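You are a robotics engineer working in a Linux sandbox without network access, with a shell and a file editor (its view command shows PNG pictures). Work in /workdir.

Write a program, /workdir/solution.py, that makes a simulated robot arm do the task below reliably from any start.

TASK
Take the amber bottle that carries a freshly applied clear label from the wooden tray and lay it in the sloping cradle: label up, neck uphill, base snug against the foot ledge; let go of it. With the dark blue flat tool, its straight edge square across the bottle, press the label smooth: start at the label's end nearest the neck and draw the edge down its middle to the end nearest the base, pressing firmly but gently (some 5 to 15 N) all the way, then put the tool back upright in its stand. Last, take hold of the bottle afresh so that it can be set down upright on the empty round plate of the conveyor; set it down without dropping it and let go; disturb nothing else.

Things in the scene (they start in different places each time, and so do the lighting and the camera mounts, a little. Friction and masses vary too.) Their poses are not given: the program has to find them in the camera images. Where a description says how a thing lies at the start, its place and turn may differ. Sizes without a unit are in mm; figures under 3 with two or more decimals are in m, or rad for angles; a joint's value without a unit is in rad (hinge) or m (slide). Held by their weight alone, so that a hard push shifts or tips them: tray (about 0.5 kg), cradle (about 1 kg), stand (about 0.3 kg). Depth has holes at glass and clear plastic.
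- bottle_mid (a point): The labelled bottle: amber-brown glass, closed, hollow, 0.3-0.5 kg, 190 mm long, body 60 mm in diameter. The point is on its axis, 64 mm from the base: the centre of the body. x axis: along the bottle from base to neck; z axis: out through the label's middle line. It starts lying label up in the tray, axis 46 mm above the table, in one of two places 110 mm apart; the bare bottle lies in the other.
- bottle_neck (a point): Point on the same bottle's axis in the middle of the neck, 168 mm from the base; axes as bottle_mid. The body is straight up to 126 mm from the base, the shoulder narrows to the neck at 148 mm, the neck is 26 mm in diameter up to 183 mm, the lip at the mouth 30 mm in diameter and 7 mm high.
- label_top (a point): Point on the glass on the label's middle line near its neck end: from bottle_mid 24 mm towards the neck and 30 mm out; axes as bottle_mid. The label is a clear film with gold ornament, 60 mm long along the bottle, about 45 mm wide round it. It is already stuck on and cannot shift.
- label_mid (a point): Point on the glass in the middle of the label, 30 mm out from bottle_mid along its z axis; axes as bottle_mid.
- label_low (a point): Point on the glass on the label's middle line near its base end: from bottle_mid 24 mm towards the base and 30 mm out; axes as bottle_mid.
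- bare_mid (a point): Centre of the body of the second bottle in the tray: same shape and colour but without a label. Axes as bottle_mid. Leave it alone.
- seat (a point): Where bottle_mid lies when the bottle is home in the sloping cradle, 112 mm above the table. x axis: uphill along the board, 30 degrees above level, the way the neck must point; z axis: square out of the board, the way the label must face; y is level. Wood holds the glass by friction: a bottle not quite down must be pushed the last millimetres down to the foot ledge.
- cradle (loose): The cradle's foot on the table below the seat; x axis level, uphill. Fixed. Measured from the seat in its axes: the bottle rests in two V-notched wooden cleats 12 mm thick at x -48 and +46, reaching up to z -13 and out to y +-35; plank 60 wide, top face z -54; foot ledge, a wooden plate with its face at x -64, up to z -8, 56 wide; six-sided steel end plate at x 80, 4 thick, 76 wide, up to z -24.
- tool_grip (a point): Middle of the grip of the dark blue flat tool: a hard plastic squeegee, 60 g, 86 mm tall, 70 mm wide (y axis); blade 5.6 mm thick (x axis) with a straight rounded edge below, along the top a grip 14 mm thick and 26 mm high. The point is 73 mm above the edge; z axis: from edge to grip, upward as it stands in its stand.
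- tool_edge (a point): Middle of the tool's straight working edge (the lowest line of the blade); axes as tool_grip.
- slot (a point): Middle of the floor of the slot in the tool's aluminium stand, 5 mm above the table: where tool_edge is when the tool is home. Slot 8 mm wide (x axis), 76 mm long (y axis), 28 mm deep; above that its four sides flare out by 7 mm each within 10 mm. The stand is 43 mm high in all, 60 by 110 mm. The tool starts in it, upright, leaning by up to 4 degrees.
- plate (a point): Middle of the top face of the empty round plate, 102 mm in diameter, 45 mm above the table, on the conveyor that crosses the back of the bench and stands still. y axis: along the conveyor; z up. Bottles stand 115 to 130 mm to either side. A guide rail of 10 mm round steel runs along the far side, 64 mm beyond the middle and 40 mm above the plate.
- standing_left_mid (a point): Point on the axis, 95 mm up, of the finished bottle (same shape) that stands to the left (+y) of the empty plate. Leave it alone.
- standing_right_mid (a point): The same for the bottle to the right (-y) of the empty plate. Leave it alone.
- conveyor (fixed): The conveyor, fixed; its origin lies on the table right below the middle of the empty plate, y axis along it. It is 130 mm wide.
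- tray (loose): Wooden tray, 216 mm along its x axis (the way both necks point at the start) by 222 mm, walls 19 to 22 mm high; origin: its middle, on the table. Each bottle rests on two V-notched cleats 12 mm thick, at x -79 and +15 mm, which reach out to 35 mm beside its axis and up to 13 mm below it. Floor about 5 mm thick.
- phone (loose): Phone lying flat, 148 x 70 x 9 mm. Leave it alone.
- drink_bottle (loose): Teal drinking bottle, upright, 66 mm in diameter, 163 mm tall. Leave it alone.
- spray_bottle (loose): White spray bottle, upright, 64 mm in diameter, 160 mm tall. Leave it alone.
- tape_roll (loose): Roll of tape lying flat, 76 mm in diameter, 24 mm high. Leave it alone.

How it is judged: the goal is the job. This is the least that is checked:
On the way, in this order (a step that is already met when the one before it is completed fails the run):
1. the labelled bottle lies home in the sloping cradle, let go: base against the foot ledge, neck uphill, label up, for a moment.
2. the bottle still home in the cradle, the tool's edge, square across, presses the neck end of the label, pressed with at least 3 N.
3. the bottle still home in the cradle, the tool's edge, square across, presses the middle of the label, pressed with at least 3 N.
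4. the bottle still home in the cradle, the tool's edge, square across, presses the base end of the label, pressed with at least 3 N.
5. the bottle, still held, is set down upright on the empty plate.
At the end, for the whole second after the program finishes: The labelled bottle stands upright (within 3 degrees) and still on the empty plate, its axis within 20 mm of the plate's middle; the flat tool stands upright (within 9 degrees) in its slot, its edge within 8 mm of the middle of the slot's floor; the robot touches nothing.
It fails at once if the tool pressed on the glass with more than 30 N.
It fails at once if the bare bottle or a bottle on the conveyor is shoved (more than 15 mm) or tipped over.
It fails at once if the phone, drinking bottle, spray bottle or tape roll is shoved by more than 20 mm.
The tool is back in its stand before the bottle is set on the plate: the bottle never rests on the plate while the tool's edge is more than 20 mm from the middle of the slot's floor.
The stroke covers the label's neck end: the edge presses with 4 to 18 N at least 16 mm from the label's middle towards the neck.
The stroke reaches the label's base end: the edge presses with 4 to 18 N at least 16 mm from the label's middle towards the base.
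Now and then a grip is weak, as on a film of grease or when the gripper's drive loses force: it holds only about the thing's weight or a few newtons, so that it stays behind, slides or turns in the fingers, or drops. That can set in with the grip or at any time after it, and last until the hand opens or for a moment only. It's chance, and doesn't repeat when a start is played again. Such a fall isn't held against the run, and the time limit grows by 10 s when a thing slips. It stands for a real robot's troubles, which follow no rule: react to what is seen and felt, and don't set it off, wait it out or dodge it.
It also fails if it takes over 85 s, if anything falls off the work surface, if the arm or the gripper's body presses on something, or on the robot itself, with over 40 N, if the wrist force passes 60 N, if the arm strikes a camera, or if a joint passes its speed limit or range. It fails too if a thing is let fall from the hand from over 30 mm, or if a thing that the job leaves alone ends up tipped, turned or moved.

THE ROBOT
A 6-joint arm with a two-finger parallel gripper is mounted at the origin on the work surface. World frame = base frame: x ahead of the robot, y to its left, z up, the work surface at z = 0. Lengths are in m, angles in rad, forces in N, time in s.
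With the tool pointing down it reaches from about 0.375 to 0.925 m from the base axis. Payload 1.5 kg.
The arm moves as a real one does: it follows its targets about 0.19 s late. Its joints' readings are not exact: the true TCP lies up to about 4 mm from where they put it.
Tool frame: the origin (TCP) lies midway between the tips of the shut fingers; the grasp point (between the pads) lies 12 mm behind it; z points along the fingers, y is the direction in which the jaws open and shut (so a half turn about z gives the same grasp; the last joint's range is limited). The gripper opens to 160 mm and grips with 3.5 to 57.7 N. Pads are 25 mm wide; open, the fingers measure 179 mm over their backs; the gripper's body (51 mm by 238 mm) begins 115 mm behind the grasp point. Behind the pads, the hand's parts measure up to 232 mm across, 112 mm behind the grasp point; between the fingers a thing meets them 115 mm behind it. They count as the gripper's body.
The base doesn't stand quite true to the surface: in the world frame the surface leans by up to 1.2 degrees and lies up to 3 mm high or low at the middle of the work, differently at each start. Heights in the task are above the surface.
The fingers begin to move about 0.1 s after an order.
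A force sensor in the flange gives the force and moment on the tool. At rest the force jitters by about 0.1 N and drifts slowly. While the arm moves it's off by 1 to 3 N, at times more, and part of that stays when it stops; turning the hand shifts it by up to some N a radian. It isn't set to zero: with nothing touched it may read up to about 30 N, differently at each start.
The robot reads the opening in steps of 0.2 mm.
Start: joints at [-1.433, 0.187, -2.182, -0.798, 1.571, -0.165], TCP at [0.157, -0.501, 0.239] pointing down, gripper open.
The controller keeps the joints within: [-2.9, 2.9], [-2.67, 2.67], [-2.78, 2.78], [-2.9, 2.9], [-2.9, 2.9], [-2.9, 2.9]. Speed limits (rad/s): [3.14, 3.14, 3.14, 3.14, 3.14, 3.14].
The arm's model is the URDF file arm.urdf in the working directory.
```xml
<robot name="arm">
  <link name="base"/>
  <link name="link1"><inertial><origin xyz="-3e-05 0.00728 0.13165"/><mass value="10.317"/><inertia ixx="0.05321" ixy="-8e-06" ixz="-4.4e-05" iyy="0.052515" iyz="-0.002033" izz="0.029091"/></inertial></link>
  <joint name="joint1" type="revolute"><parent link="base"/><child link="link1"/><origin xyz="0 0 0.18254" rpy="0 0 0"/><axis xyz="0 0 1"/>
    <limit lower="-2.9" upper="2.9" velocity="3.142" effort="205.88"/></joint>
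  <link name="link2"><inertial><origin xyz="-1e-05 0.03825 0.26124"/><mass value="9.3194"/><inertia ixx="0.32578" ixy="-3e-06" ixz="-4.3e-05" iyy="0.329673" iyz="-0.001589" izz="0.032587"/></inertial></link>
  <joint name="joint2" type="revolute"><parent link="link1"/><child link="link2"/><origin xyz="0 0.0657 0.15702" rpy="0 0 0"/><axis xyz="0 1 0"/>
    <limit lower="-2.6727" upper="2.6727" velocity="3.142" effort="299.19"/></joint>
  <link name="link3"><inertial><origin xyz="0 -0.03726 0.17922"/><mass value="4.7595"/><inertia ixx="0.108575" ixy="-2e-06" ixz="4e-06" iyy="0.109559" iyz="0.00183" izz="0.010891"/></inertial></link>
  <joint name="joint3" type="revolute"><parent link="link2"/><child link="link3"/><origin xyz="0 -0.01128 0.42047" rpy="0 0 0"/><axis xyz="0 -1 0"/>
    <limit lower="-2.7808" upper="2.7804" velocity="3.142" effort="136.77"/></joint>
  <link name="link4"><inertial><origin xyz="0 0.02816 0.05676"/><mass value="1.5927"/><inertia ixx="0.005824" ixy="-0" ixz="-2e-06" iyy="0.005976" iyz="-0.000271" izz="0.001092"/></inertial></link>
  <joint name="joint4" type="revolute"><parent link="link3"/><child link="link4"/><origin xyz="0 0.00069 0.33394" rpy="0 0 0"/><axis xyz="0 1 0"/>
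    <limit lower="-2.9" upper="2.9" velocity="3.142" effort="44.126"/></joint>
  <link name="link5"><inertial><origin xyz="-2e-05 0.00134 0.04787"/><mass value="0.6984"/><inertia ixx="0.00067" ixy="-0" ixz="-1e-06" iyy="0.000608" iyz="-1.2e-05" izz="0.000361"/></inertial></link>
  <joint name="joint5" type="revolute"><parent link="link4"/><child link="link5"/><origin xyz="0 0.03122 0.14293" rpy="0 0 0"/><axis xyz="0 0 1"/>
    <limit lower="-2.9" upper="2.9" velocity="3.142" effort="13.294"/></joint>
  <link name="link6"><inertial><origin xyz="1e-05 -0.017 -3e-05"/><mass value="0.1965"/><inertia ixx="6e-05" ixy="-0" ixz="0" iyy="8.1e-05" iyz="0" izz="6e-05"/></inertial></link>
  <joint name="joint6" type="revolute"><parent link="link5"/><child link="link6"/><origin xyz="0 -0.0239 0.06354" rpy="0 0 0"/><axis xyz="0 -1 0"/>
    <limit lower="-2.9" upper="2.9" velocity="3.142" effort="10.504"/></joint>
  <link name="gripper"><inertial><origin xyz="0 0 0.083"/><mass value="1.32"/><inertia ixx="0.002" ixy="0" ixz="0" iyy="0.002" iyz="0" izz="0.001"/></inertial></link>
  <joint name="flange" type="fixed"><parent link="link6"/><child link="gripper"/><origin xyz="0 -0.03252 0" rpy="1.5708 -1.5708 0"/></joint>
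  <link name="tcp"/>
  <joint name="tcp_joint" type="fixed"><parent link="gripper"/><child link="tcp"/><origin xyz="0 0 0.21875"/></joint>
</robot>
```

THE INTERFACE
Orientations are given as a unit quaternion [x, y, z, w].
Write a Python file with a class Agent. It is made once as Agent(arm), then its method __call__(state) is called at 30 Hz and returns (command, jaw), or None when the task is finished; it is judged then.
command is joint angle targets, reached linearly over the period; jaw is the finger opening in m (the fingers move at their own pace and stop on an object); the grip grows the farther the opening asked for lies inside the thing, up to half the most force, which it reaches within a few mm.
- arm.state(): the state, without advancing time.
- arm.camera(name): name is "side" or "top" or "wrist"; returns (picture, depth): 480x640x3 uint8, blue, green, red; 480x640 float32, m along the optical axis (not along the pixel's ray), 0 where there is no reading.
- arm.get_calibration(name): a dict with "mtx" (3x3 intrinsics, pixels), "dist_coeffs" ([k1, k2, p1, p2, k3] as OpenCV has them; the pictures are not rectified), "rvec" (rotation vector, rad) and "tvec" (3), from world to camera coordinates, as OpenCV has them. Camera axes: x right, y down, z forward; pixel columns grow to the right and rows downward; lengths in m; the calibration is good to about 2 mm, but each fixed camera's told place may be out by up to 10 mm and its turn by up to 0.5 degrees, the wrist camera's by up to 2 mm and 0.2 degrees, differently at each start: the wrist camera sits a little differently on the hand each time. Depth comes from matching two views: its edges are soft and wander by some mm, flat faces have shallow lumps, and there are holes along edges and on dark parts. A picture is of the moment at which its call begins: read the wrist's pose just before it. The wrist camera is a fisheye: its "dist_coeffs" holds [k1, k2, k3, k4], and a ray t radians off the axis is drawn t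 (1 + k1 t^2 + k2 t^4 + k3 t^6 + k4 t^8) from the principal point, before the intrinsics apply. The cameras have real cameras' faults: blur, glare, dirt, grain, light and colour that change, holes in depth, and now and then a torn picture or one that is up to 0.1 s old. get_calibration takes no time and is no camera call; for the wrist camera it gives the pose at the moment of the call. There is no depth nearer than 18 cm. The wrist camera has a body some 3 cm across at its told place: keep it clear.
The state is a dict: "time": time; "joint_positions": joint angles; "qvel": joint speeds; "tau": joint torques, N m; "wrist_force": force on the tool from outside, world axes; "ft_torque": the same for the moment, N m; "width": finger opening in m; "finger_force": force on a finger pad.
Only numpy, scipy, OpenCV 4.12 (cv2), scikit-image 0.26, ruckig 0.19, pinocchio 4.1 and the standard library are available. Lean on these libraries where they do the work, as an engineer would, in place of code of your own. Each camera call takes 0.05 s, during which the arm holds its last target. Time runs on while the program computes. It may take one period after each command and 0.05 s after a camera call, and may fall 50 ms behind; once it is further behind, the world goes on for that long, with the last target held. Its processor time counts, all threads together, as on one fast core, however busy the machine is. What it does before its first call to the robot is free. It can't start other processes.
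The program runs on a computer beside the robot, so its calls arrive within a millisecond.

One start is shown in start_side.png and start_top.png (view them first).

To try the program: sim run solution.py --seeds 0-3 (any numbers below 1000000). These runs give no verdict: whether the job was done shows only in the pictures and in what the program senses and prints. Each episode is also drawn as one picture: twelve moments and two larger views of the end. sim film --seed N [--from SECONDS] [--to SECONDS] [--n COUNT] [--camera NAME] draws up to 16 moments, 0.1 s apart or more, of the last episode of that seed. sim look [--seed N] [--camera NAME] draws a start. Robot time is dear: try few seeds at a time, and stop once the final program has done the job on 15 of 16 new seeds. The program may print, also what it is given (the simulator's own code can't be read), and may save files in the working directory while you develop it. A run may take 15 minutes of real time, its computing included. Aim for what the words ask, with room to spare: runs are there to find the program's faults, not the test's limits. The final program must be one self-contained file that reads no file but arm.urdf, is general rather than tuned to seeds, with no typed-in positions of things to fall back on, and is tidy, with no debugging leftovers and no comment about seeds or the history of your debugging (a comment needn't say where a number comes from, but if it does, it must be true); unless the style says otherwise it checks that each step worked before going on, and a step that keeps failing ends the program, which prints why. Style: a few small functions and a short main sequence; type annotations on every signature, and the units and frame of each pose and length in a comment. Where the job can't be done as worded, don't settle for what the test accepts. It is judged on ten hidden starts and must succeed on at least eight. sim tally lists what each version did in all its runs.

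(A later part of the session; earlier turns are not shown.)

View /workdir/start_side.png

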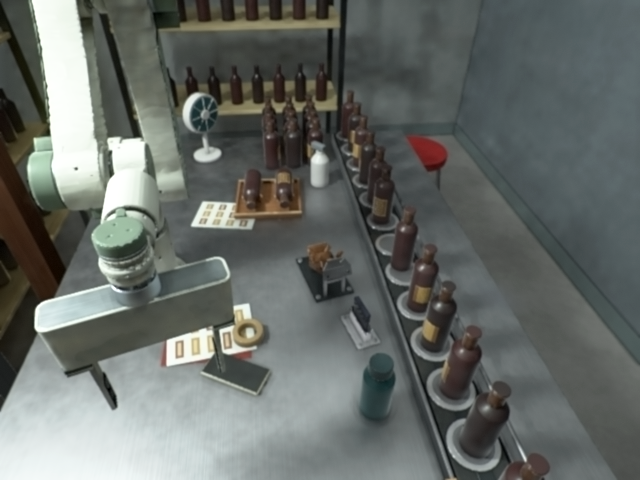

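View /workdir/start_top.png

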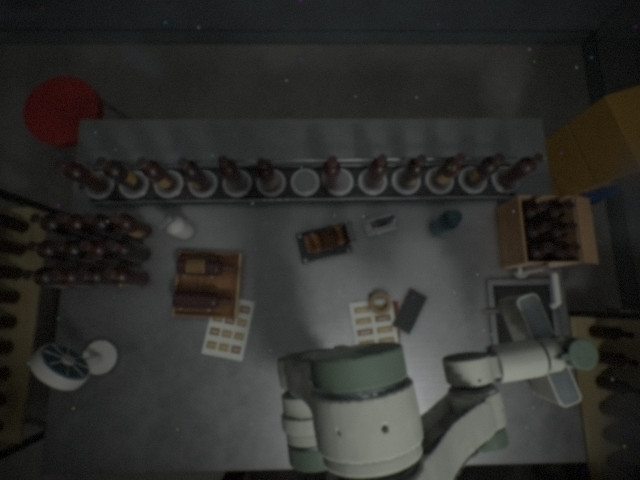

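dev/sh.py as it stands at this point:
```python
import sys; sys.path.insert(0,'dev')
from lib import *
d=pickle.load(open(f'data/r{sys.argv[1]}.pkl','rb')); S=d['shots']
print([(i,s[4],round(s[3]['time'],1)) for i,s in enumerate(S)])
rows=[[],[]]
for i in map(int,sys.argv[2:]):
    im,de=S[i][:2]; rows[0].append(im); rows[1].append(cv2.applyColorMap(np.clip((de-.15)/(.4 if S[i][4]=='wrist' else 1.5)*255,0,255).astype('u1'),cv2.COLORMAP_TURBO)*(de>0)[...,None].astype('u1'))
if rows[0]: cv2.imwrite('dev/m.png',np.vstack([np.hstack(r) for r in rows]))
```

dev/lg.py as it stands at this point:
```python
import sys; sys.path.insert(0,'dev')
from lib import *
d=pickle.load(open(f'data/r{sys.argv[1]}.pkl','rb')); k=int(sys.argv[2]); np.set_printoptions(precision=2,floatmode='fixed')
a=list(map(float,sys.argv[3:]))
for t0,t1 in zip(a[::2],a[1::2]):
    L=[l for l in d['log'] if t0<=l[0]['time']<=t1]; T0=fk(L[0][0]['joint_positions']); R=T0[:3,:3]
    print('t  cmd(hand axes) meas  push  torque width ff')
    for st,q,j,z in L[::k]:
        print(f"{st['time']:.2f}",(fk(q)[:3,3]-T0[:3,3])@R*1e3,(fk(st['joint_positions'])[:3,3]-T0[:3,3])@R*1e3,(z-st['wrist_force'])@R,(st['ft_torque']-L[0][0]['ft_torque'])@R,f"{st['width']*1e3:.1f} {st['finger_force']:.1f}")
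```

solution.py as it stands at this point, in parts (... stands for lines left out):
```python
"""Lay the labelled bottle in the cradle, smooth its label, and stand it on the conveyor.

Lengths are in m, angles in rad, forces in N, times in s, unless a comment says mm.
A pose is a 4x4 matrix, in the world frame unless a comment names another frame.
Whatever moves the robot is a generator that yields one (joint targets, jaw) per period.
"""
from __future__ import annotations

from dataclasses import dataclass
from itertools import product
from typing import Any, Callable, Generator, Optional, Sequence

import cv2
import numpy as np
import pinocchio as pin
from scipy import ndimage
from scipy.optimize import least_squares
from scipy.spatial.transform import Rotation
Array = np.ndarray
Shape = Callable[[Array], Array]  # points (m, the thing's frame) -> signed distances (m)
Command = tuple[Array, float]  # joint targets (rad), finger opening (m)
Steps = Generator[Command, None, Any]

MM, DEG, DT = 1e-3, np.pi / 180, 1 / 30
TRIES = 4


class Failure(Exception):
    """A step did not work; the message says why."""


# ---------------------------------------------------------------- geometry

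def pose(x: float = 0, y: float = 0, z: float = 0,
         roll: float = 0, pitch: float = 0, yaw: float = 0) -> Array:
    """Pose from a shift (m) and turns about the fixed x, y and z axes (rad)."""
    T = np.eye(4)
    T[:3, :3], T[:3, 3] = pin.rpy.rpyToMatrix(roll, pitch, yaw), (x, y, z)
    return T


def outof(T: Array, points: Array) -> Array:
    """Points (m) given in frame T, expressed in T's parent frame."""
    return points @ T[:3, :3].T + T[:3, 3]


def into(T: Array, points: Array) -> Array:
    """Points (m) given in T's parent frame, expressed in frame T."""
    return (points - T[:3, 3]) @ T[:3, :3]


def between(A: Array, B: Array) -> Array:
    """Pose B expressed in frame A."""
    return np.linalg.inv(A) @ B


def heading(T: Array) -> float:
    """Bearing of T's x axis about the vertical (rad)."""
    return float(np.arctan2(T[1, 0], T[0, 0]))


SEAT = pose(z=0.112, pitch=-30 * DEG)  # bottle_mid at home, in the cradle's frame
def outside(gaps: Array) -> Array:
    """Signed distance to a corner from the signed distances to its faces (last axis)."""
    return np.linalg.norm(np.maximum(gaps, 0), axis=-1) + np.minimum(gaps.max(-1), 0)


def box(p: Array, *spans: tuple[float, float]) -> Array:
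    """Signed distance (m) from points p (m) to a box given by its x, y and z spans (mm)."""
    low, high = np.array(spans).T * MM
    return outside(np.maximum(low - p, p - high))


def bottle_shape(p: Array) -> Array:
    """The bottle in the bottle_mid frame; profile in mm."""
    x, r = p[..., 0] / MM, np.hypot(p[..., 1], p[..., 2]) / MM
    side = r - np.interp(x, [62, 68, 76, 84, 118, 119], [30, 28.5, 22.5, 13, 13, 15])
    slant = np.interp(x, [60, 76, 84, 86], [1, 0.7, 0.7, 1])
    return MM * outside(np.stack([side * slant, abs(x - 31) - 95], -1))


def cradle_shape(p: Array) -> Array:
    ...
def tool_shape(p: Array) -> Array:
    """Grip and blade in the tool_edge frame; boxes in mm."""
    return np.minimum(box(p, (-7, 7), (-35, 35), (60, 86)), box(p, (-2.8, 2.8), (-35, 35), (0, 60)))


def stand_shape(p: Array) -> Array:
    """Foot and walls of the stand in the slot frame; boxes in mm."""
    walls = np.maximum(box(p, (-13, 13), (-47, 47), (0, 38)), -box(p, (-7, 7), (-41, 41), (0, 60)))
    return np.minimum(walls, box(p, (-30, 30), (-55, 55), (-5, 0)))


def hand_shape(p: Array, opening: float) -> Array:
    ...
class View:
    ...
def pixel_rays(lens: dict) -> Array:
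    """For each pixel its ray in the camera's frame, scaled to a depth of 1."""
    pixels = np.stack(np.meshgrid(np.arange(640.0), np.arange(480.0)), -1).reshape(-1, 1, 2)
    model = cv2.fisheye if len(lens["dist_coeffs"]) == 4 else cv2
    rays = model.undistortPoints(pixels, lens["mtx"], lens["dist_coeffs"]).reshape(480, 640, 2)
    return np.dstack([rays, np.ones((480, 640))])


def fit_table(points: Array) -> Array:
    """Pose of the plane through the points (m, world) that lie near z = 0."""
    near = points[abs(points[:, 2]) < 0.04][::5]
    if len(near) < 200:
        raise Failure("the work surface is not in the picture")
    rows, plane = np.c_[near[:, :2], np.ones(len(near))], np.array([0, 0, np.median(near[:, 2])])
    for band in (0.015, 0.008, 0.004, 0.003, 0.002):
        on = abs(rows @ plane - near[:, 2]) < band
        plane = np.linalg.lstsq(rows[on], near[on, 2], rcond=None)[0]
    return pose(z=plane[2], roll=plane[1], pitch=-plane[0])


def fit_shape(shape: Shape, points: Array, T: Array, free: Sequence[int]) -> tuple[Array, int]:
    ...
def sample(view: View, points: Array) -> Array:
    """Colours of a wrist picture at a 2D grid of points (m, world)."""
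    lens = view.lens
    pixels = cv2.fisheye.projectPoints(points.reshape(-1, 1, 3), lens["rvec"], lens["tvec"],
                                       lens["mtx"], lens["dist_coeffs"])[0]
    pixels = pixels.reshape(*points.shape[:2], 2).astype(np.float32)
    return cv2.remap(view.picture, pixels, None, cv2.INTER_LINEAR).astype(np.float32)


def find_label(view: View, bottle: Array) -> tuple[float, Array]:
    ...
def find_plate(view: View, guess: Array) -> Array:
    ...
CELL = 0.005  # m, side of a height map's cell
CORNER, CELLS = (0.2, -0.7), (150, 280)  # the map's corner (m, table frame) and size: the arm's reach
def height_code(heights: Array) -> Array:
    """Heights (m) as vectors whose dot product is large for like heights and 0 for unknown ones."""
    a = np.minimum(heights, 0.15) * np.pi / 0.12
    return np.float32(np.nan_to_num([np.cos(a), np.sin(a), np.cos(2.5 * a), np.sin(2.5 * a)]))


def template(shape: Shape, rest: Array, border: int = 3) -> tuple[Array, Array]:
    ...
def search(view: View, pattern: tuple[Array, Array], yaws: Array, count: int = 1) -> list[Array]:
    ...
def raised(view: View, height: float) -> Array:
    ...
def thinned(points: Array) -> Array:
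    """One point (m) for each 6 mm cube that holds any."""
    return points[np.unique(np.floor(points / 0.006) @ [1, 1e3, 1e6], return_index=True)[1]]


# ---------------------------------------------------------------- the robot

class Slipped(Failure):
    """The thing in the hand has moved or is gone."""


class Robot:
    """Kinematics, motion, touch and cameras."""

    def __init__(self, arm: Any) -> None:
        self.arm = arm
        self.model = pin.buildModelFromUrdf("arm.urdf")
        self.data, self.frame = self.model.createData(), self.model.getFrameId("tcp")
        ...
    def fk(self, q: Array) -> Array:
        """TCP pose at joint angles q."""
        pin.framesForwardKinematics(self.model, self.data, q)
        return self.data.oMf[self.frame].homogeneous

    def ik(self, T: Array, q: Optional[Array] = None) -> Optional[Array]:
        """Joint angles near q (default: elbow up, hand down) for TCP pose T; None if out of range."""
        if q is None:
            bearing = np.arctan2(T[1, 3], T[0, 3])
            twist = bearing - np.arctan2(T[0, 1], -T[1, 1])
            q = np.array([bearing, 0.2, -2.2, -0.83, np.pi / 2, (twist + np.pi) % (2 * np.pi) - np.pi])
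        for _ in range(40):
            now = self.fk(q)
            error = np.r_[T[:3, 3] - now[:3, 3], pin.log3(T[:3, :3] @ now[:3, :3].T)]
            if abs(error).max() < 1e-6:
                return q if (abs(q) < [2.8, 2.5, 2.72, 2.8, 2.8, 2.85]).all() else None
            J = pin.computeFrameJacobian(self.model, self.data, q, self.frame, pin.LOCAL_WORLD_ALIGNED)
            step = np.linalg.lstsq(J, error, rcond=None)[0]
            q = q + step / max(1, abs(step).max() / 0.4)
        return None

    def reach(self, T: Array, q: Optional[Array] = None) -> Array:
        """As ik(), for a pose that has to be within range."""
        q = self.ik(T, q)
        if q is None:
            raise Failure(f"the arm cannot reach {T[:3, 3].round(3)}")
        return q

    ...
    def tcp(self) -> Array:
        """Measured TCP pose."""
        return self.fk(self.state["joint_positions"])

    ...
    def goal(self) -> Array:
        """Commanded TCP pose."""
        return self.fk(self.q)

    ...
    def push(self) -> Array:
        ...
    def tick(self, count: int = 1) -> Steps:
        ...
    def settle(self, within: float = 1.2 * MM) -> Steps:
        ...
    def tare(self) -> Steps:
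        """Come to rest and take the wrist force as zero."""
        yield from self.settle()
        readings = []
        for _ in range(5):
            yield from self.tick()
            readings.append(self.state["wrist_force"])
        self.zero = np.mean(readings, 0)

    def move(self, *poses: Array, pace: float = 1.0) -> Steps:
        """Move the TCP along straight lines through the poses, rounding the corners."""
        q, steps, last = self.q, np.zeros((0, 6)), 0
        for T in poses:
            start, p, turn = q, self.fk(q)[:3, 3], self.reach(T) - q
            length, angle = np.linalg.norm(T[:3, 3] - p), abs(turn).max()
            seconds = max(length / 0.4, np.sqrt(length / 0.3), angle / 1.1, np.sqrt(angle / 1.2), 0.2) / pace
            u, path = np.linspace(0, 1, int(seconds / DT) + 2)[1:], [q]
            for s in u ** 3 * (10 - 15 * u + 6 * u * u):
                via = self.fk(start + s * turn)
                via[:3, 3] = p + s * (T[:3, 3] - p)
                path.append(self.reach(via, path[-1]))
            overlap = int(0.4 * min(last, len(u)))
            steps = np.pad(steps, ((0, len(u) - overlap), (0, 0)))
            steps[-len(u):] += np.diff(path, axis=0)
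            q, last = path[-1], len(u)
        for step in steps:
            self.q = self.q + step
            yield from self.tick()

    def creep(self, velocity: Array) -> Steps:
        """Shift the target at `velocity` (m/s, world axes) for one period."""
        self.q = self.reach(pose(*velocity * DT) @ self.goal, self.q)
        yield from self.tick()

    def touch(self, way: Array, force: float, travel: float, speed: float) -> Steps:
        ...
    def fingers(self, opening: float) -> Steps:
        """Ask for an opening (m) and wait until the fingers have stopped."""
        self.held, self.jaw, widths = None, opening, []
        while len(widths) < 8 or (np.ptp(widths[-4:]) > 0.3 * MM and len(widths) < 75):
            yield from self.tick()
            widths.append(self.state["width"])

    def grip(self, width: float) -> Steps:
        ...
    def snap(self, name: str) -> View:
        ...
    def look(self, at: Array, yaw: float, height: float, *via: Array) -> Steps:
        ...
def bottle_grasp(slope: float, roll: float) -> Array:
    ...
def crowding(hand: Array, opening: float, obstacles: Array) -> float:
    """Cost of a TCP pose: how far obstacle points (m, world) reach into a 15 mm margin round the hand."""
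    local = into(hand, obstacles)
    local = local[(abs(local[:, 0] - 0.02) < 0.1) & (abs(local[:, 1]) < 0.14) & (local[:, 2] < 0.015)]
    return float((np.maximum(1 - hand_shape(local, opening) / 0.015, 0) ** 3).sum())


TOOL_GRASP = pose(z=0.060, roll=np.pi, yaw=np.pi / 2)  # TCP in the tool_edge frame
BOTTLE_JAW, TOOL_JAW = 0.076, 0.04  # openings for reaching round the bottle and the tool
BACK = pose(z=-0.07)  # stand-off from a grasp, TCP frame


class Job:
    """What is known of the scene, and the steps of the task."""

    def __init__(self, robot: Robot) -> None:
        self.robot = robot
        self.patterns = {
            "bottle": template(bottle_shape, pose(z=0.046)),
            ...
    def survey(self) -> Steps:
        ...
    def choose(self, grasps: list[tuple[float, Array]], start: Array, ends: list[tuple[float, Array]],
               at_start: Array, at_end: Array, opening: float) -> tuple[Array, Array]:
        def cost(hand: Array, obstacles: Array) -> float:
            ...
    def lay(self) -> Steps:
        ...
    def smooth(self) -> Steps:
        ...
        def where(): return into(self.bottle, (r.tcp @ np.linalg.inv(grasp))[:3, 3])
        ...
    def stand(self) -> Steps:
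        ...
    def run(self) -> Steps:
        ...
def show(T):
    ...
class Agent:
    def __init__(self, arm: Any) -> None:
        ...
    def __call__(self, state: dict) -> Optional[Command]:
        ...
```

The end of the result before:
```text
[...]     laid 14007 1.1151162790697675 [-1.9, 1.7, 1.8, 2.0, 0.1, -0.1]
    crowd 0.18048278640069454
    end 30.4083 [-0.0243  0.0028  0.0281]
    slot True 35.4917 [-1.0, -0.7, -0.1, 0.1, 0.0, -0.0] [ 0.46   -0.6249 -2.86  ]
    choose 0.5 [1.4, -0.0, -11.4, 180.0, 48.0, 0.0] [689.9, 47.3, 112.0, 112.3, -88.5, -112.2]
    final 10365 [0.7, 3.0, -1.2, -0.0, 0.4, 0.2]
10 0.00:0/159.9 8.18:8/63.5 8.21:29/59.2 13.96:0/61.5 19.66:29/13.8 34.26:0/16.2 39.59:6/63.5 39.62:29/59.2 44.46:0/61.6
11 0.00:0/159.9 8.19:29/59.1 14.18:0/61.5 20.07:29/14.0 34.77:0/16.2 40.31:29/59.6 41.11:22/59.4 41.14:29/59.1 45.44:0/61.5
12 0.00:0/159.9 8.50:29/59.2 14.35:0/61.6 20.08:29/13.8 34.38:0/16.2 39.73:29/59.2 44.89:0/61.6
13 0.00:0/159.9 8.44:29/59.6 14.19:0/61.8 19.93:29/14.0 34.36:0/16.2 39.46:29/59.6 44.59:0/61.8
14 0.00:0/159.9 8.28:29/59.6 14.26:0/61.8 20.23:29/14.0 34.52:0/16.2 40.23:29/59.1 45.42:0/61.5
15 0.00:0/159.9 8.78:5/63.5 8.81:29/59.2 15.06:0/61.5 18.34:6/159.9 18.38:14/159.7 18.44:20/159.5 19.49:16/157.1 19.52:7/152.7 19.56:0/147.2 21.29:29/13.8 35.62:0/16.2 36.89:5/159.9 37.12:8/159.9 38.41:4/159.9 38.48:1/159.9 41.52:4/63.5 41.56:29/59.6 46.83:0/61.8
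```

```bash
cd /workdir; python3 dev/sh.py 15 0 6 9; python3 dev/lg.py 11 1 41.0 41.25; sim tally
```

View /workdir/dev/m.png

```text
[(0, 'top', 0.0), (1, 'wrist', 3.4), (2, 'wrist', 4.9), (3, 'wrist', 6.8), (4, 'wrist', 11.7), (5, 'wrist', 16.9), (6, 'wrist', 19.3), (7, 'wrist', 24.1), (8, 'wrist', 32.8), (9, 'wrist', 37.9), (10, 'wrist', 39.6), (11, 'wrist', 44.8), (12, 'side', 44.8), (13, 'wrist', 48.2)]
t  cmd(hand axes) meas  push  torque width ff
41.01 [ -8.37  -4.56 -32.60] [0.00 0.00 0.00] [-0.16 -0.26 -1.52] [0.00 0.00 0.00] 59.6 28.9
41.04 [ -7.64  -6.19 -33.10] [-2.16 -0.82 -7.66] [-0.48  0.73 -1.00] [-0.02 -0.02 -0.00] 59.6 28.9
41.08 [ -6.70  -8.18 -33.58] [ -3.95  -1.64 -14.29] [-0.35  0.42 -0.95] [-0.03 -0.03 -0.00] 59.6 28.9
41.11 [ -5.59 -10.54 -34.15] [ -5.61  -2.60 -19.73] [ 0.57 -0.02 -0.42] [-0.08 -0.31  0.03] 59.4 21.8
41.14 [ -4.30 -13.28 -34.80] [ -6.04  -3.08 -23.90] [-1.24 -0.11 -1.26] [-0.14  0.21  0.03] 59.1 28.8
41.17 [ -2.83 -16.39 -35.55] [ -6.55  -3.80 -26.79] [-0.93 -0.36 -1.72] [-0.08 -0.01  0.02] 59.1 28.8
41.21 [ -1.19 -19.88 -36.39] [ -7.00  -4.76 -28.58] [-0.42  0.26 -1.89] [-0.06 -0.09  0.01] 59.1 28.8
41.24 [  0.63 -23.73 -37.31] [ -6.84  -5.84 -29.70] [ 0.01 -0.65 -2.83] [-0.12 -0.12  0.01] 59.1 28.8
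version 1, dev/cap0.py: 2 runs, on seeds 0-1; peak wrist force 0 N, highest fall 0 mm, largest shift of a thing to be left alone 0 mm
version 2, dev/cap1.py: 4 runs, on seeds 0,3-4,7; peak wrist force 2 N, highest fall 0 mm, largest shift of a thing to be left alone 0 mm
version 3, dev/logged.py: 13 runs, on seeds 0-1,3-4,7-15; peak wrist force 60 N, highest fall 2 mm, largest shift of a thing to be left alone 2 mm
The program as it stands hasn't run.
```

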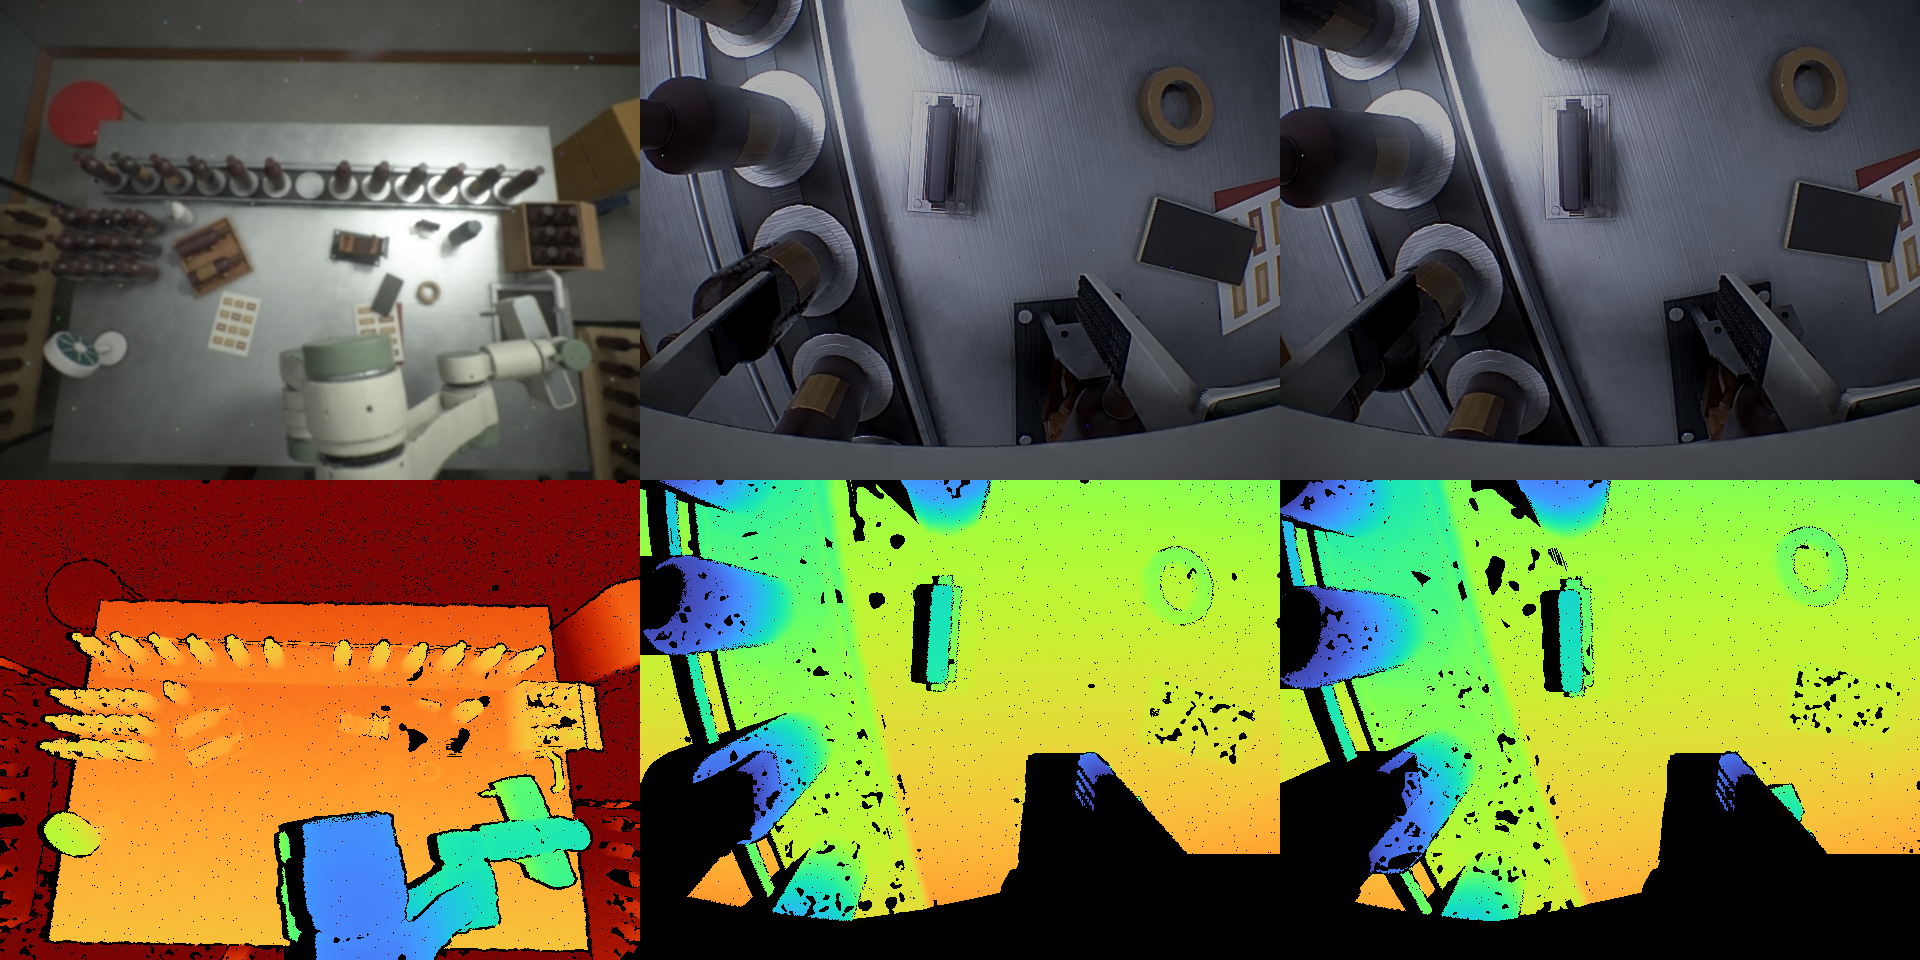

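```bash
cd /workdir; cp solution.py dev/v1.py; cat > solution.py <<'E'
"""Lay the labelled bottle in the cradle, smooth its label, and stand it on the conveyor.

Lengths are in m, angles in rad, forces in N and times in s, unless a comment says mm.
A pose is a 4x4 matrix, in the world frame unless a comment names another frame.
The fixed cameras say roughly where things are, the wrist camera measures them, and
every contact is made by feel. Whatever takes robot time is a generator that yields
one (joint targets, jaw) per period.
"""
from __future__ import annotations

from dataclasses import dataclass
from typing import Any, Callable, Generator, Optional, Sequence

import cv2
import numpy as np
import pinocchio as pin
from scipy import ndimage
from scipy.optimize import least_squares

Array = np.ndarray
Shape = Callable[[Array], Array]  # points (m, the thing's frame) -> signed distances (m)
Pattern = tuple[Array, Array]  # coded height map of a thing, and its pose at rest (table frame)
Options = list[tuple[float, Array]]  # poses to choose from, each with a price
Command = tuple[Array, float]  # joint targets (rad), finger opening (m)
Steps = Generator[Command, None, Any]

MM, DEG, DT = 1e-3, np.pi / 180, 1 / 30
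TRIES = 5
CRUISE = 0.27  # m, world z at which the fingertips clear everything on the bench
CREEP = 0.007  # m/s, speed of a move into contact
GIVE = 0.0004  # m/s of correction per N of force error
STROKE_FORCE, STROKE_SPEED = 9.0, 0.018  # N, m/s
STROKE_END = 0.029  # m from the label's middle to either end of the stroke
FIRM_GRIP = 22.0  # N on a pad; a sound grip reads about 29
BOTTLE_JAW, TOOL_JAW = 0.074, 0.040  # m, openings for reaching round the bottle and the tool


class Failure(Exception):
    """A step did not work; the message says why."""


# ---------------------------------------------------------------- geometry

def pose(x: float = 0, y: float = 0, z: float = 0,
         roll: float = 0, pitch: float = 0, yaw: float = 0) -> Array:
    """Pose from a shift (m) and turns about the fixed x, y and z axes (rad)."""
    T = np.eye(4)
    T[:3, :3], T[:3, 3] = pin.rpy.rpyToMatrix(roll, pitch, yaw), (x, y, z)
    return T


def outof(T: Array, points: Array) -> Array:
    """Points (m) given in frame T, expressed in T's parent frame."""
    return points @ T[:3, :3].T + T[:3, 3]


def into(T: Array, points: Array) -> Array:
    """Points (m) given in T's parent frame, expressed in frame T."""
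    return (points - T[:3, 3]) @ T[:3, :3]


def between(A: Array, B: Array) -> Array:
    """Pose B expressed in frame A."""
    return np.linalg.inv(A) @ B


def close(A: Array, B: Array, distance: float, angle: float) -> bool:
    """Whether two poses' origins agree within `distance` (m) and their x axes within `angle` (rad)."""
    return np.linalg.norm(A[:3, 3] - B[:3, 3]) < distance and A[:3, 0] @ B[:3, 0] > np.cos(angle)


def heading(T: Array) -> float:
    """Bearing of T's x axis about the vertical (rad)."""
    return float(np.arctan2(T[1, 0], T[0, 0]))


def wrapped(angle: Array) -> Array:
    """Angles (rad) brought into -pi..pi."""
    return (angle + np.pi) % (2 * np.pi) - np.pi


def lifted(T: Array, height: float) -> Array:
    """Pose T raised straight up to world z = `height` (m), unless it is higher already."""
    return pose(z=max(height - T[2, 3], 0)) @ T


SEAT = pose(z=0.112, pitch=-30 * DEG)  # bottle_mid at home, cradle frame
UPRIGHT = pose(z=0.064, pitch=-90 * DEG)  # bottle_mid when it stands, plate frame
BALANCE = pose(x=0.016)  # about the bottle's centre of mass, bottle_mid frame
BACK = pose(z=-0.07)  # stand-off from a grasp, TCP frame


def outside(gaps: Array) -> Array:
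    """Signed distance to a corner from the signed distances to its faces (last axis)."""
    return np.linalg.norm(np.maximum(gaps, 0), axis=-1) + np.minimum(gaps.max(-1), 0)


def box(p: Array, *spans: tuple[float, float]) -> Array:
    """Signed distance (m) from points p (m) to a box given by its x, y and z spans (mm)."""
    low, high = np.array(spans).T * MM
    return outside(np.maximum(low - p, p - high))


def bottle_shape(p: Array) -> Array:
    """The bottle in the bottle_mid frame; profile in mm."""
    x, r = p[..., 0] / MM, np.hypot(p[..., 1], p[..., 2]) / MM
    side = r - np.interp(x, [62, 68, 76, 84, 118, 119], [30, 28.5, 22.5, 13, 13, 15])
    slant = np.interp(x, [60, 76, 84, 86], [1, 0.7, 0.7, 1])
    return MM * outside(np.stack([side * slant, abs(x - 31) - 95], -1))


def cradle_shape(p: Array) -> Array:
    """Plank, ledge, end plate and cleats in the cradle frame; boxes in mm, seat frame."""
    s = into(SEAT, p)
    s[..., 1] = abs(s[..., 1])
    flank = into(pose(roll=45 * DEG), s)
    parts = [box(s, (-72, 78), (-30, 30), (-64, -54)), box(s, (-72, -64), (-28, 28), (-60, -8)),
             box(s, (78, 82), (-38, 38), (-75, -36)), box(s, (78, 82), (-26, 26), (-40, -24))]
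    for span in ((-54, -42), (40, 52)):
        parts += [box(s, span, (-26, 26), (-54, -33)), box(flank, span, (-12, 12), (-38, -30))]
    return np.min(parts, 0)


def tool_shape(p: Array) -> Array:
    """Grip and blade in the tool_edge frame; boxes in mm."""
    return np.minimum(box(p, (-7, 7), (-35, 35), (60, 86)), box(p, (-2.8, 2.8), (-35, 35), (0, 60)))


def stand_shape(p: Array) -> Array:
    """Foot and walls of the stand in the slot frame; boxes in mm."""
    walls = np.maximum(box(p, (-13, 13), (-47, 47), (0, 38)), -box(p, (-7, 7), (-41, 41), (0, 60)))
    return np.minimum(walls, box(p, (-30, 30), (-55, 55), (-5, 0)))


def hand_shape(p: Array, opening: float) -> Array:
    """Fingers `opening` (m) apart, body, and wrist with camera in the TCP frame; boxes in mm."""
    half, mirrored = opening / 2 / MM, np.c_[p[:, 0], abs(p[:, 1]), p[:, 2]]
    return np.min([box(mirrored, (-13, 13), (half, half + 10), (-60, 0)),
                   box(mirrored, (-15, 15), (half, half + 20), (-125, -60)),
                   box(p, (-26, 26), (-119, 119), (-205, -124)),
                   box(p, (-50, 100), (-50, 50), (-350, -180))], 0)


# ---------------------------------------------------------------- seeing

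@dataclass
class View:
    """One camera picture with its depth."""
    picture: Array  # blue, green, red
    lens: dict  # the camera's calibration at that moment
    table: Array  # pose of the work surface, z up
    points: Array  # depth readings (m, world)

    def above(self, height: float) -> Array:
        """The points (m, world) that are more than `height` (m) above the surface."""
        return self.points[into(self.table, self.points)[:, 2] > height]

    def grounded(self, T: Array, height: float) -> Array:
        """Pose T set level, `height` (m) above the surface."""
        local = between(self.table, T)
        return self.table @ pose(*local[:2, 3], height, yaw=heading(local))

    def colours(self, points: Array) -> Array:
        """Colours of a wrist picture at a 2D grid of points (m, world)."""
        pixels = cv2.fisheye.projectPoints(points.reshape(-1, 1, 3), self.lens["rvec"], self.lens["tvec"],
                                           self.lens["mtx"], self.lens["dist_coeffs"])[0]
        pixels = np.float32(pixels.reshape(*points.shape[:2], 2))
        return np.float32(cv2.remap(self.picture, pixels, None, cv2.INTER_LINEAR))


def pixel_rays(lens: dict) -> Array:
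    """For each pixel its ray in the camera's frame, scaled to a depth of 1."""
    pixels = np.stack(np.meshgrid(np.arange(640.0), np.arange(480.0)), -1).reshape(-1, 1, 2)
    model = cv2.fisheye if len(lens["dist_coeffs"]) == 4 else cv2
    rays = model.undistortPoints(pixels, lens["mtx"], lens["dist_coeffs"]).reshape(480, 640, 2)
    return np.dstack([rays, np.ones((480, 640))])


def thinned(points: Array) -> Array:
    """One of the points (m) for each 6 mm cube that holds any."""
    return points[np.unique(np.floor(points / 0.006) @ [1, 1e3, 1e6], return_index=True)[1]]


def fit_table(points: Array) -> Array:
    """Pose of the plane through the points (m, world) that lie near z = 0."""
    near = points[abs(points[:, 2]) < 0.03][::5]
    if len(near) < 200:
        raise Failure("the work surface is not in the picture")
    rows, plane = np.c_[near[:, :2], np.ones(len(near))], np.array([0, 0, np.median(near[:, 2])])
    for band in (0.015, 0.008, 0.004, 0.003, 0.002):  # m
        on = abs(rows @ plane - near[:, 2]) < band
        plane = np.linalg.lstsq(rows[on], near[on, 2], rcond=None)[0]
    return pose(z=plane[2], roll=plane[1], pitch=-plane[0])


def fit_shape(shape: Shape, points: Array, T: Array, free: str) -> tuple[Array, int]:
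    """Pose T refined on points (m, world), and how many of them then lie within 3 mm of the shape.

    `free` names what may change, in T's own frame: shifts x, y, z and turns X, Y, Z."""
    points = points[np.linalg.norm(points - T[:3, 3], axis=1) < 0.17]
    spread = np.diag([1, 1, 1, 15, 15, 15])[["xyzXYZ".index(c) for c in free]]
    for reach in (0.025, 0.008):  # m
        near = into(T, points)
        near = near[shape(near) < reach]
        if len(near) < 30:
            return T, 0
        near = near[::1 + len(near) // 1200]
        best = least_squares(lambda v: shape(into(pose(*v @ spread), near)), np.zeros(len(free)),
                             loss="cauchy", f_scale=reach / 5, x_scale=0.01, ftol=1e-4, max_nfev=20)
        T = T @ pose(*best.x @ spread)
    return T, int((abs(shape(into(T, points))) < 3 * MM).sum())


def fit_firmly(shape: Shape, points: Array, T: Array, free: str, least: int) -> Array:
    """The pose from fit_shape(), provided that `least` points bear it out."""
    T, count = fit_shape(shape, points, T, free)
    if count < least:
        raise Failure(f"no {shape.__name__.split('_')[0]} is seen near {T[:3, 3].round(2)}")
    return T


def fit_bottle(view: View, guess: Array) -> Array:
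    """Pose of the bottle near the guess; its z axis points up, or if it stands, as in the guess."""
    T = fit_firmly(bottle_shape, view.above(0.025), guess, "xyzYZ", 3000)
    return T @ pose(roll=np.arctan2(-T[2, 1], T[2, 2])) if abs(T[2, 0]) < 0.8 else T


def find_label(view: View, bottle: Array) -> tuple[float, float]:
    """Gold seen on a bottle (share of a label's area), and the label's roll from the z axis (rad)."""
    x, turn = np.meshgrid(np.arange(-56, 57) * MM, np.arange(-72, 73, 2) * DEG)  # bottle_mid frame
    skin = np.dstack([x, -0.03 * np.sin(turn), 0.03 * np.cos(turn)])
    blue, green, red = cv2.split(cv2.GaussianBlur(view.colours(outof(bottle, skin)), (3, 3), 0))
    yellow = (green - blue) / (red + green + blue + 20)
    glass = np.median(yellow[:, abs(x[0]) > 0.036], axis=1, keepdims=True)
    gold = (yellow - glass > 0.05) & (abs(x) < 0.032)
    rolls = np.arange(-179, 180) * DEG
    covered = abs(wrapped(rolls[:, None] - turn[:, 0])) < 43 * DEG
    votes = covered @ np.where(gold.sum(1) > 10, 1, -0.5)
    return gold.sum() / (60 * 43), float(np.angle(np.exp(1j * rolls[votes == votes.max()]).sum()))


def find_plate(view: View, guess: Array) -> Array:
    """Pose of the plate's top: the bright, empty 102 mm disc within 60 mm of the guess."""
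    guess = view.grounded(guess, 0.045)
    x, y = np.mgrid[-120:121, -120:121] * MM
    grey = np.log(view.colours(outof(guess, np.dstack([x, y, 0 * x]))).sum(-1) + 15)
    r = np.hypot(*np.mgrid[-60:61, -60:61])  # mm
    rim, belt = (r > 46) & (r < 50), (r > 52) & (r < 56)
    contrast = cv2.matchTemplate(grey, np.float32(rim / rim.sum() - belt / belt.sum()), cv2.TM_CCORR)
    _, best, _, (j, i) = cv2.minMaxLoc(contrast)
    plate = guess @ pose((i - 60) * MM, (j - 60) * MM)
    if best < 0.2 or (np.hypot(*into(plate, view.above(0.1))[:, :2].T) < 0.03).sum() > 300:
        raise Failure("no empty plate is seen")
    return plate


CELL = 0.005  # m, side of a height map's cell
CORNER, CELLS = (0.2, -0.7), (150, 280)  # the map's corner (m, table frame) and size: the bench ahead


def height_code(heights: Array) -> Array:
    """Heights (m) as vectors whose dot product is large for like heights and 0 for unknown ones."""
    a = np.minimum(heights, 0.15) * np.pi / 0.12
    return np.float32(np.nan_to_num([np.cos(a), np.sin(a), np.cos(2.5 * a), np.sin(2.5 * a)]))


def pattern(shape: Shape, rest: Array, border: int = 3) -> Pattern:
    """Height map of a shape at pose `rest` (table frame), with `border` cells of table round it."""
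    xy, z = np.arange(-28, 29) * CELL, np.arange(0, 0.2, 0.002)
    grid = np.stack(np.meshgrid(xy, xy, z, indexing="ij"), -1)
    heights = ((shape(into(rest, grid)) < MM) * z).max(-1)
    high = heights > 0.6 * heights.max()
    low = ndimage.maximum_filter(heights > 0, 2 * border + 1) & ~high
    return np.float32(height_code(heights) * (high / high.sum() + low / max(low.sum(), 1))), rest


def search(view: View, thing: Pattern, yaws: Sequence[int] = range(0, 360, 12), count: int = 1) -> list[Array]:
    """Poses of the best `count` matches of a pattern in the view, tried at `yaws` (degrees)."""
    points, (code, rest) = into(view.table, view.points), thing
    cells = np.round((points[:, :2] - CORNER) / CELL).astype(int)
    inside = (cells >= 0).all(1) & (cells < CELLS).all(1)
    heights = np.full(CELLS, np.nan)
    np.fmax.at(heights, tuple(cells[inside].T), points[inside, 2])
    seen, found = height_code(heights), []
    turns = [cv2.getRotationMatrix2D((28, 28), yaw, 1) for yaw in yaws]
    score = np.array([sum(cv2.filter2D(a, -1, cv2.warpAffine(b, turn, (57, 57)), borderType=cv2.BORDER_CONSTANT)
                          for a, b in zip(seen, code)) for turn in turns])
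    for _ in range(count):
        k, i, j = np.unravel_index(score.argmax(), score.shape)
        found.append(view.table @ pose(CORNER[0] + i * CELL, CORNER[1] + j * CELL, yaw=yaws[k] * DEG) @ rest)
        score[:, max(i - 12, 0):i + 13, max(j - 12, 0):j + 13] = -np.inf
    return found


# ---------------------------------------------------------------- the robot

class Robot:
    """Kinematics, motion, touch and cameras."""

    def __init__(self, arm: Any) -> None:
        self.arm = arm
        self.model = pin.buildModelFromUrdf("arm.urdf")
        self.data, self.frame = self.model.createData(), self.model.getFrameId("tcp")
        self.rays: dict[str, Array] = {}
        self.state: dict = {}
        self.q = np.zeros(6)  # joint targets (rad)
        self.jaw = 0.16  # opening asked for (m)
        self.held: Optional[float] = None  # width of the thing in the hand (m)
        self.zero = np.zeros(3)  # wrist force with nothing touched (N, world axes)

    def fk(self, q: Array) -> Array:
        """TCP pose at joint angles q."""
        pin.framesForwardKinematics(self.model, self.data, q)
        return self.data.oMf[self.frame].homogeneous

    def ik(self, T: Array, q: Optional[Array] = None) -> Optional[Array]:
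        """Joint angles near q (default: elbow up, hand down) for TCP pose T; None if out of range."""
        if q is None:
            bearing = np.arctan2(T[1, 3], T[0, 3])
            q = np.array([bearing, 0.2, -2.2, -0.83, np.pi / 2, wrapped(bearing - np.arctan2(T[0, 1], -T[1, 1]))])
        for _ in range(25):
            now = self.fk(q)
            error = np.r_[T[:3, 3] - now[:3, 3], pin.log3(T[:3, :3] @ now[:3, :3].T)]
            if abs(error).max() < 1e-6:
                return q if (abs(q) < self.model.upperPositionLimit - 0.04).all() else None
            J = pin.computeFrameJacobian(self.model, self.data, q, self.frame, pin.LOCAL_WORLD_ALIGNED)
            step = np.linalg.lstsq(J, error, rcond=None)[0]
            q = q + step / max(1, abs(step).max() / 0.4)
        return None

    def reach(self, T: Array, q: Optional[Array] = None) -> Array:
        """As ik(), for a pose that has to be within range."""
        q = self.ik(T, q)
        if q is None:
            raise Failure(f"the arm cannot reach {T[:3, 3].round(2)}")
        return q

    def strain(self, T: Array) -> float:
        """Price of TCP pose T for turning the hand far or folding the elbow tight; inf if out of range."""
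        q = self.ik(T)
        if q is None or abs(q[5]) > 2.75:
            return np.inf
        return 0.5 * abs(q[5] - self.q[5]) + 40 * max(abs(q[2]) - 2.6, 0)

    @property
    def tcp(self) -> Array:
        """Measured TCP pose."""
        return self.fk(self.state["joint_positions"])

    @property
    def goal(self) -> Array:
        """Commanded TCP pose."""
        return self.fk(self.q)

    @property
    def push(self) -> Array:
        """Force with which the hand pushes on things (N, world axes)."""
        return self.zero - self.state["wrist_force"]

    def tick(self) -> Steps:
        """Send the targets for one period; stop if the grip is lost or the hand is blocked."""
        before = np.linalg.norm(self.push)
        yield self.q, self.jaw
        if self.held is not None and abs(self.state["width"] - self.held) > 5 * MM:
            self.held = None
            raise Failure("the thing slipped out of the fingers")
        if np.linalg.norm(self.push) > 25 >= before:
            self.q = self.state["joint_positions"].copy()
            raise Failure("the hand ran into something")

    def settle(self) -> Steps:
        """Wait until the TCP has caught up with its target, for a second at most."""
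        for _ in range(30):
            if close(self.tcp, self.goal, 1.2 * MM, DEG) and abs(self.state["qvel"]).max() < 0.02:
                return
            yield from self.tick()

    def tare(self) -> Steps:
        """Come to rest and take the wrist force as zero."""
        yield from self.settle()
        readings = []
        for _ in range(5):
            yield from self.tick()
            readings.append(self.state["wrist_force"])
        self.zero = np.mean(readings, 0)

    def move(self, *poses: Array) -> Steps:
        """Move the TCP along straight lines through the poses, rounding the corners."""
        q, steps, last = self.q, np.zeros((0, 6)), 0
        for T in poses:
            start, p, turn = q, self.fk(q)[:3, 3], self.reach(T) - q
            length, angle = np.linalg.norm(T[:3, 3] - p), abs(turn).max()
            seconds = max(length / 0.4, np.sqrt(length / 0.3), angle / 1.1, np.sqrt(angle / 1.2))
            u, path = np.linspace(0, 1, int(seconds / DT) + 2)[1:], [q]
            for s in u ** 3 * (10 - 15 * u + 6 * u * u):
                via = self.fk(start + s * turn)
                via[:3, 3] = p + s * (T[:3, 3] - p)
                path.append(self.reach(via, path[-1]))
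            overlap = int(0.4 * min(last, len(u)))
            steps = np.pad(steps, ((0, len(u) - overlap), (0, 0)))
            steps[-len(u):] += np.diff(path, axis=0)
            q, last = path[-1], len(u)
        for step in steps:
            for _ in range(parts := int(abs(step).max() / (2.5 * DT)) + 1):  # at most 2.5 rad/s
                self.q = self.q + step / parts
                yield from self.tick()

    def creep(self, velocity: Array) -> Steps:
        """Shift the target at `velocity` (m/s, world axes) for one period."""
        self.q = self.reach(pose(*velocity * DT) @ self.goal, self.q)
        yield from self.tick()

    def land(self, way: Array, force: float, travel: float, speed: float = CREEP) -> Steps:
        """Creep along the unit vector `way` (world), giving way sideways, until pushing with `force`.

        Returns whether that happened within `travel` (m)."""
        start, firm = self.goal[:3, 3], 0
        for _ in range(int((travel / speed + 3) / DT)):
            along = self.push @ way
            firm = firm + 1 if along > 0.75 * force else 0
            if firm == 8 or (self.goal[:3, 3] - start) @ way > travel:
                break
            side = self.push - along * way
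            side *= max(1 - 1.2 / (np.linalg.norm(side) + 1e-9), 0)  # up to 1.2 N is taken for noise
            ahead = np.interp(along, [0.9, 1.7], [speed, GAIN_LIMIT * GIVE * (force - along)])
            yield from self.creep(ahead * way - 3 * GIVE * side)
        return firm == 8

    def fingers(self, opening: float) -> Steps:
        """Ask for an opening (m) and wait until the fingers have stopped."""
        self.held, self.jaw, widths = None, opening, []
        while len(widths) < 9 or (np.ptp(widths[-4:]) > 0.3 * MM and len(widths) < 60):
            yield from self.tick()
            widths.append(self.state["width"])

    def pick(self, hand: Array, opening: float, width: float) -> Steps:
        """Come down to TCP pose `hand` with the fingers at `opening` and grip a thing `width` thick (m)."""
        self.jaw = opening
        yield from self.move(lifted(hand @ BACK, CRUISE - 0.02), hand @ BACK, hand)
        yield from self.tare()
        yield from self.fingers(max(width - 0.014, 0))
        if abs(self.state["width"] - width) > 4 * MM or self.state["finger_force"] < FIRM_GRIP:
            yield from self.fingers(opening)
            raise Failure("the fingers got no firm hold")
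        self.held = self.state["width"]

    def snap(self, name: str) -> View:
        """Take a picture; keeps the points on the bench ahead and leaves out the fingers."""
        lens = self.arm.get_calibration(name)
        picture, depth = self.arm.camera(name)
        if name not in self.rays:
            self.rays[name] = pixel_rays(lens)
        valid = depth > 0
        points = (self.rays[name][valid] * depth[valid, None] - lens["tvec"]) @ cv2.Rodrigues(lens["rvec"])[0]
        x, y, z = points.T  # m, world
        points = points[(x > 0.2) & (x < 0.95) & (abs(y) < 0.7) & (z > -0.04) & (z < 0.4)]
        x, y, z = into(self.tcp, points).T  # m, TCP frame
        points = points[(abs(x) > 0.022) | (abs(y) < self.state["width"] / 2 - 0.004) | (abs(y) > 0.125) | (z > 0.012)]
        return View(picture, lens, fit_table(points), points)

    def hover(self, T: Array) -> Steps:
        """Back out, rise to cruising height and put the wrist camera over T, lined up with its x axis."""
        options = [pose(*T[:2, 3], CRUISE, roll=np.pi, yaw=heading(T) + turn) @ pose(-0.068, -0.008)
                   for turn in (0, np.pi)]
        low = self.goal[2, 3] < CRUISE - 0.04
        way_out = [self.goal @ BACK, lifted(self.goal @ BACK, CRUISE)] if low else []
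        yield from self.move(*way_out, min(options, key=self.strain))

    def measure(self, find: Callable[[View], Array]) -> Steps:
        """The pose that `find` gives alike in two wrist pictures in a row, and the second view."""
        yield from self.settle()
        last, why = None, Failure("the pictures do not agree")
        for _ in range(4):
            try:
                view = self.snap("wrist")
                T = find(view)
                if last is not None and close(T, last, 2 * MM, 2 * DEG):
                    return T, view
                last = T
            except Failure as failure:
                why = failure
            yield from self.tick()
        raise why


GAIN_LIMIT = 1.0

# ---------------------------------------------------------------- choosing grasps

def bottle_grasps(*slopes: float) -> Options:
    """TCP poses (bottle_mid frame) with the hand `slopes` degrees off the neck's line, best first."""
    return [(abs(slope - slopes[0]) / 8, BALANCE @ pose(pitch=(90 - slope) * DEG) @ pose(z=-0.017, roll=np.pi, yaw=flip))
            for slope in slopes for flip in (0, np.pi)]


def tool_grasps() -> Options:
    """TCP poses (tool_edge frame) with the pads on the grip's flat faces."""
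    return [(abs(lean) / 5, pose(z=0.073, roll=lean * DEG) @ pose(z=-0.015, roll=np.pi, yaw=flip))
            for lean in (0, -12, 12, -24, 24) for flip in (-np.pi / 2, np.pi / 2)]


def crowding(hand: Array, opening: float, obstacles: Array) -> float:
    """Price of TCP pose `hand` for obstacle points (m, world) that are within 15 mm of the hand."""
    local = into(hand, obstacles)
    local = local[(abs(local[:, 0] - 0.02) < 0.1) & (abs(local[:, 1]) < 0.14) & (local[:, 2] < 0.015)]
    return float((np.maximum(1 - hand_shape(local, opening) / 0.015, 0) ** 3).sum())


def plan(robot: Robot, grasps: Options, starts: Options, ends: Options, opening: float,
         obstacles: Array, link: Array | float = 0.0) -> tuple[Array, Array, Array]:
    """The cheapest grasp (the thing's frame) with a start and an end pose for the thing.

    `link` is a further price for each pair of start and end."""
    def prices(options: Options, grasp: Array) -> Array:
        near = obstacles[np.linalg.norm(obstacles - options[0][1][:3, 3], axis=1) < 0.27]
        strains = [price + robot.strain(T @ grasp) + robot.strain(T @ grasp @ BACK) for price, T in options]
        return np.array([s if np.isinf(s) else s + crowding(T @ grasp, opening, near)
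                         for s, (_, T) in zip(strains, options)])

    totals = np.array([price + prices(starts, grasp)[:, None] + prices(ends, grasp) + link for price, grasp in grasps])
    if totals.min() > 150:
        raise Failure("there is no room for the hand")
    g, s, e = np.unravel_index(totals.argmin(), totals.shape)
    return grasps[g][1], starts[s][1], ends[e][1]


# ---------------------------------------------------------------- the job

class Job:
    """What is known of the scene, and the steps of the task."""

    parked: Array  # TCP pose at the start, out of the fixed cameras' way
    cradle: Array  # pose of the cradle's foot
    plate: Array  # pose of the empty plate's top
    slot: Array  # pose of the slot's floor
    bare: Array  # bare_mid's pose
    bottle: Array  # bottle_mid's pose when last seen or let go
    label: float  # the label's roll from that pose's z axis (rad)
    fixtures: Array  # points (m, world) on the cradle and on the tall things

    def __init__(self, robot: Robot) -> None:
        self.robot = robot
        self.stroked = False
        self.offsets: dict[str, Array] = {}  # per fixed camera: from its world to the wrist camera's
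        self.patterns = {
            "bottle": pattern(bottle_shape, pose(z=0.04)),
            "cradle": pattern(cradle_shape, pose()),
            "stand": pattern(lambda p: np.minimum(stand_shape(p), tool_shape(p)), pose(z=0.005)),
            "plate": pattern(lambda p: box(p, (-55, 55), (-60, 60), (-3, 0)), pose(z=0.045), border=0)}
        self.overviews: dict[str, View] = {}  # the fixed cameras' views at the start

    def obstacles(self, view: View, shape: Shape, T: Array) -> Array:
        """Points (m, world) for the hand to avoid: all but those on the shape at pose T."""
        points = np.vstack([self.fixtures, thinned(view.points)])
        return points[shape(into(T, points)) > 0.015]

    def locate(self, thing: str, yaws: Sequence[int], find: Callable[[View, Array], Array]) -> Steps:
        """Pose and wrist view of a thing, measured where the top or else the side camera suggests."""
        for name, overview in self.overviews.items():
            guess = self.offsets.get(name, np.eye(4)) @ search(overview, self.patterns[thing], yaws)[0]
            try:
                yield from self.robot.hover(guess @ pose(-0.05, yaw=np.pi / 2) if thing == "plate" else
                                            guess @ pose(yaw=np.pi / 2) if thing == "stand" else guess)
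                return (yield from self.robot.measure(lambda view: find(view, guess)))
            except Failure as failure:
                why = failure
        raise why
E
echo
```

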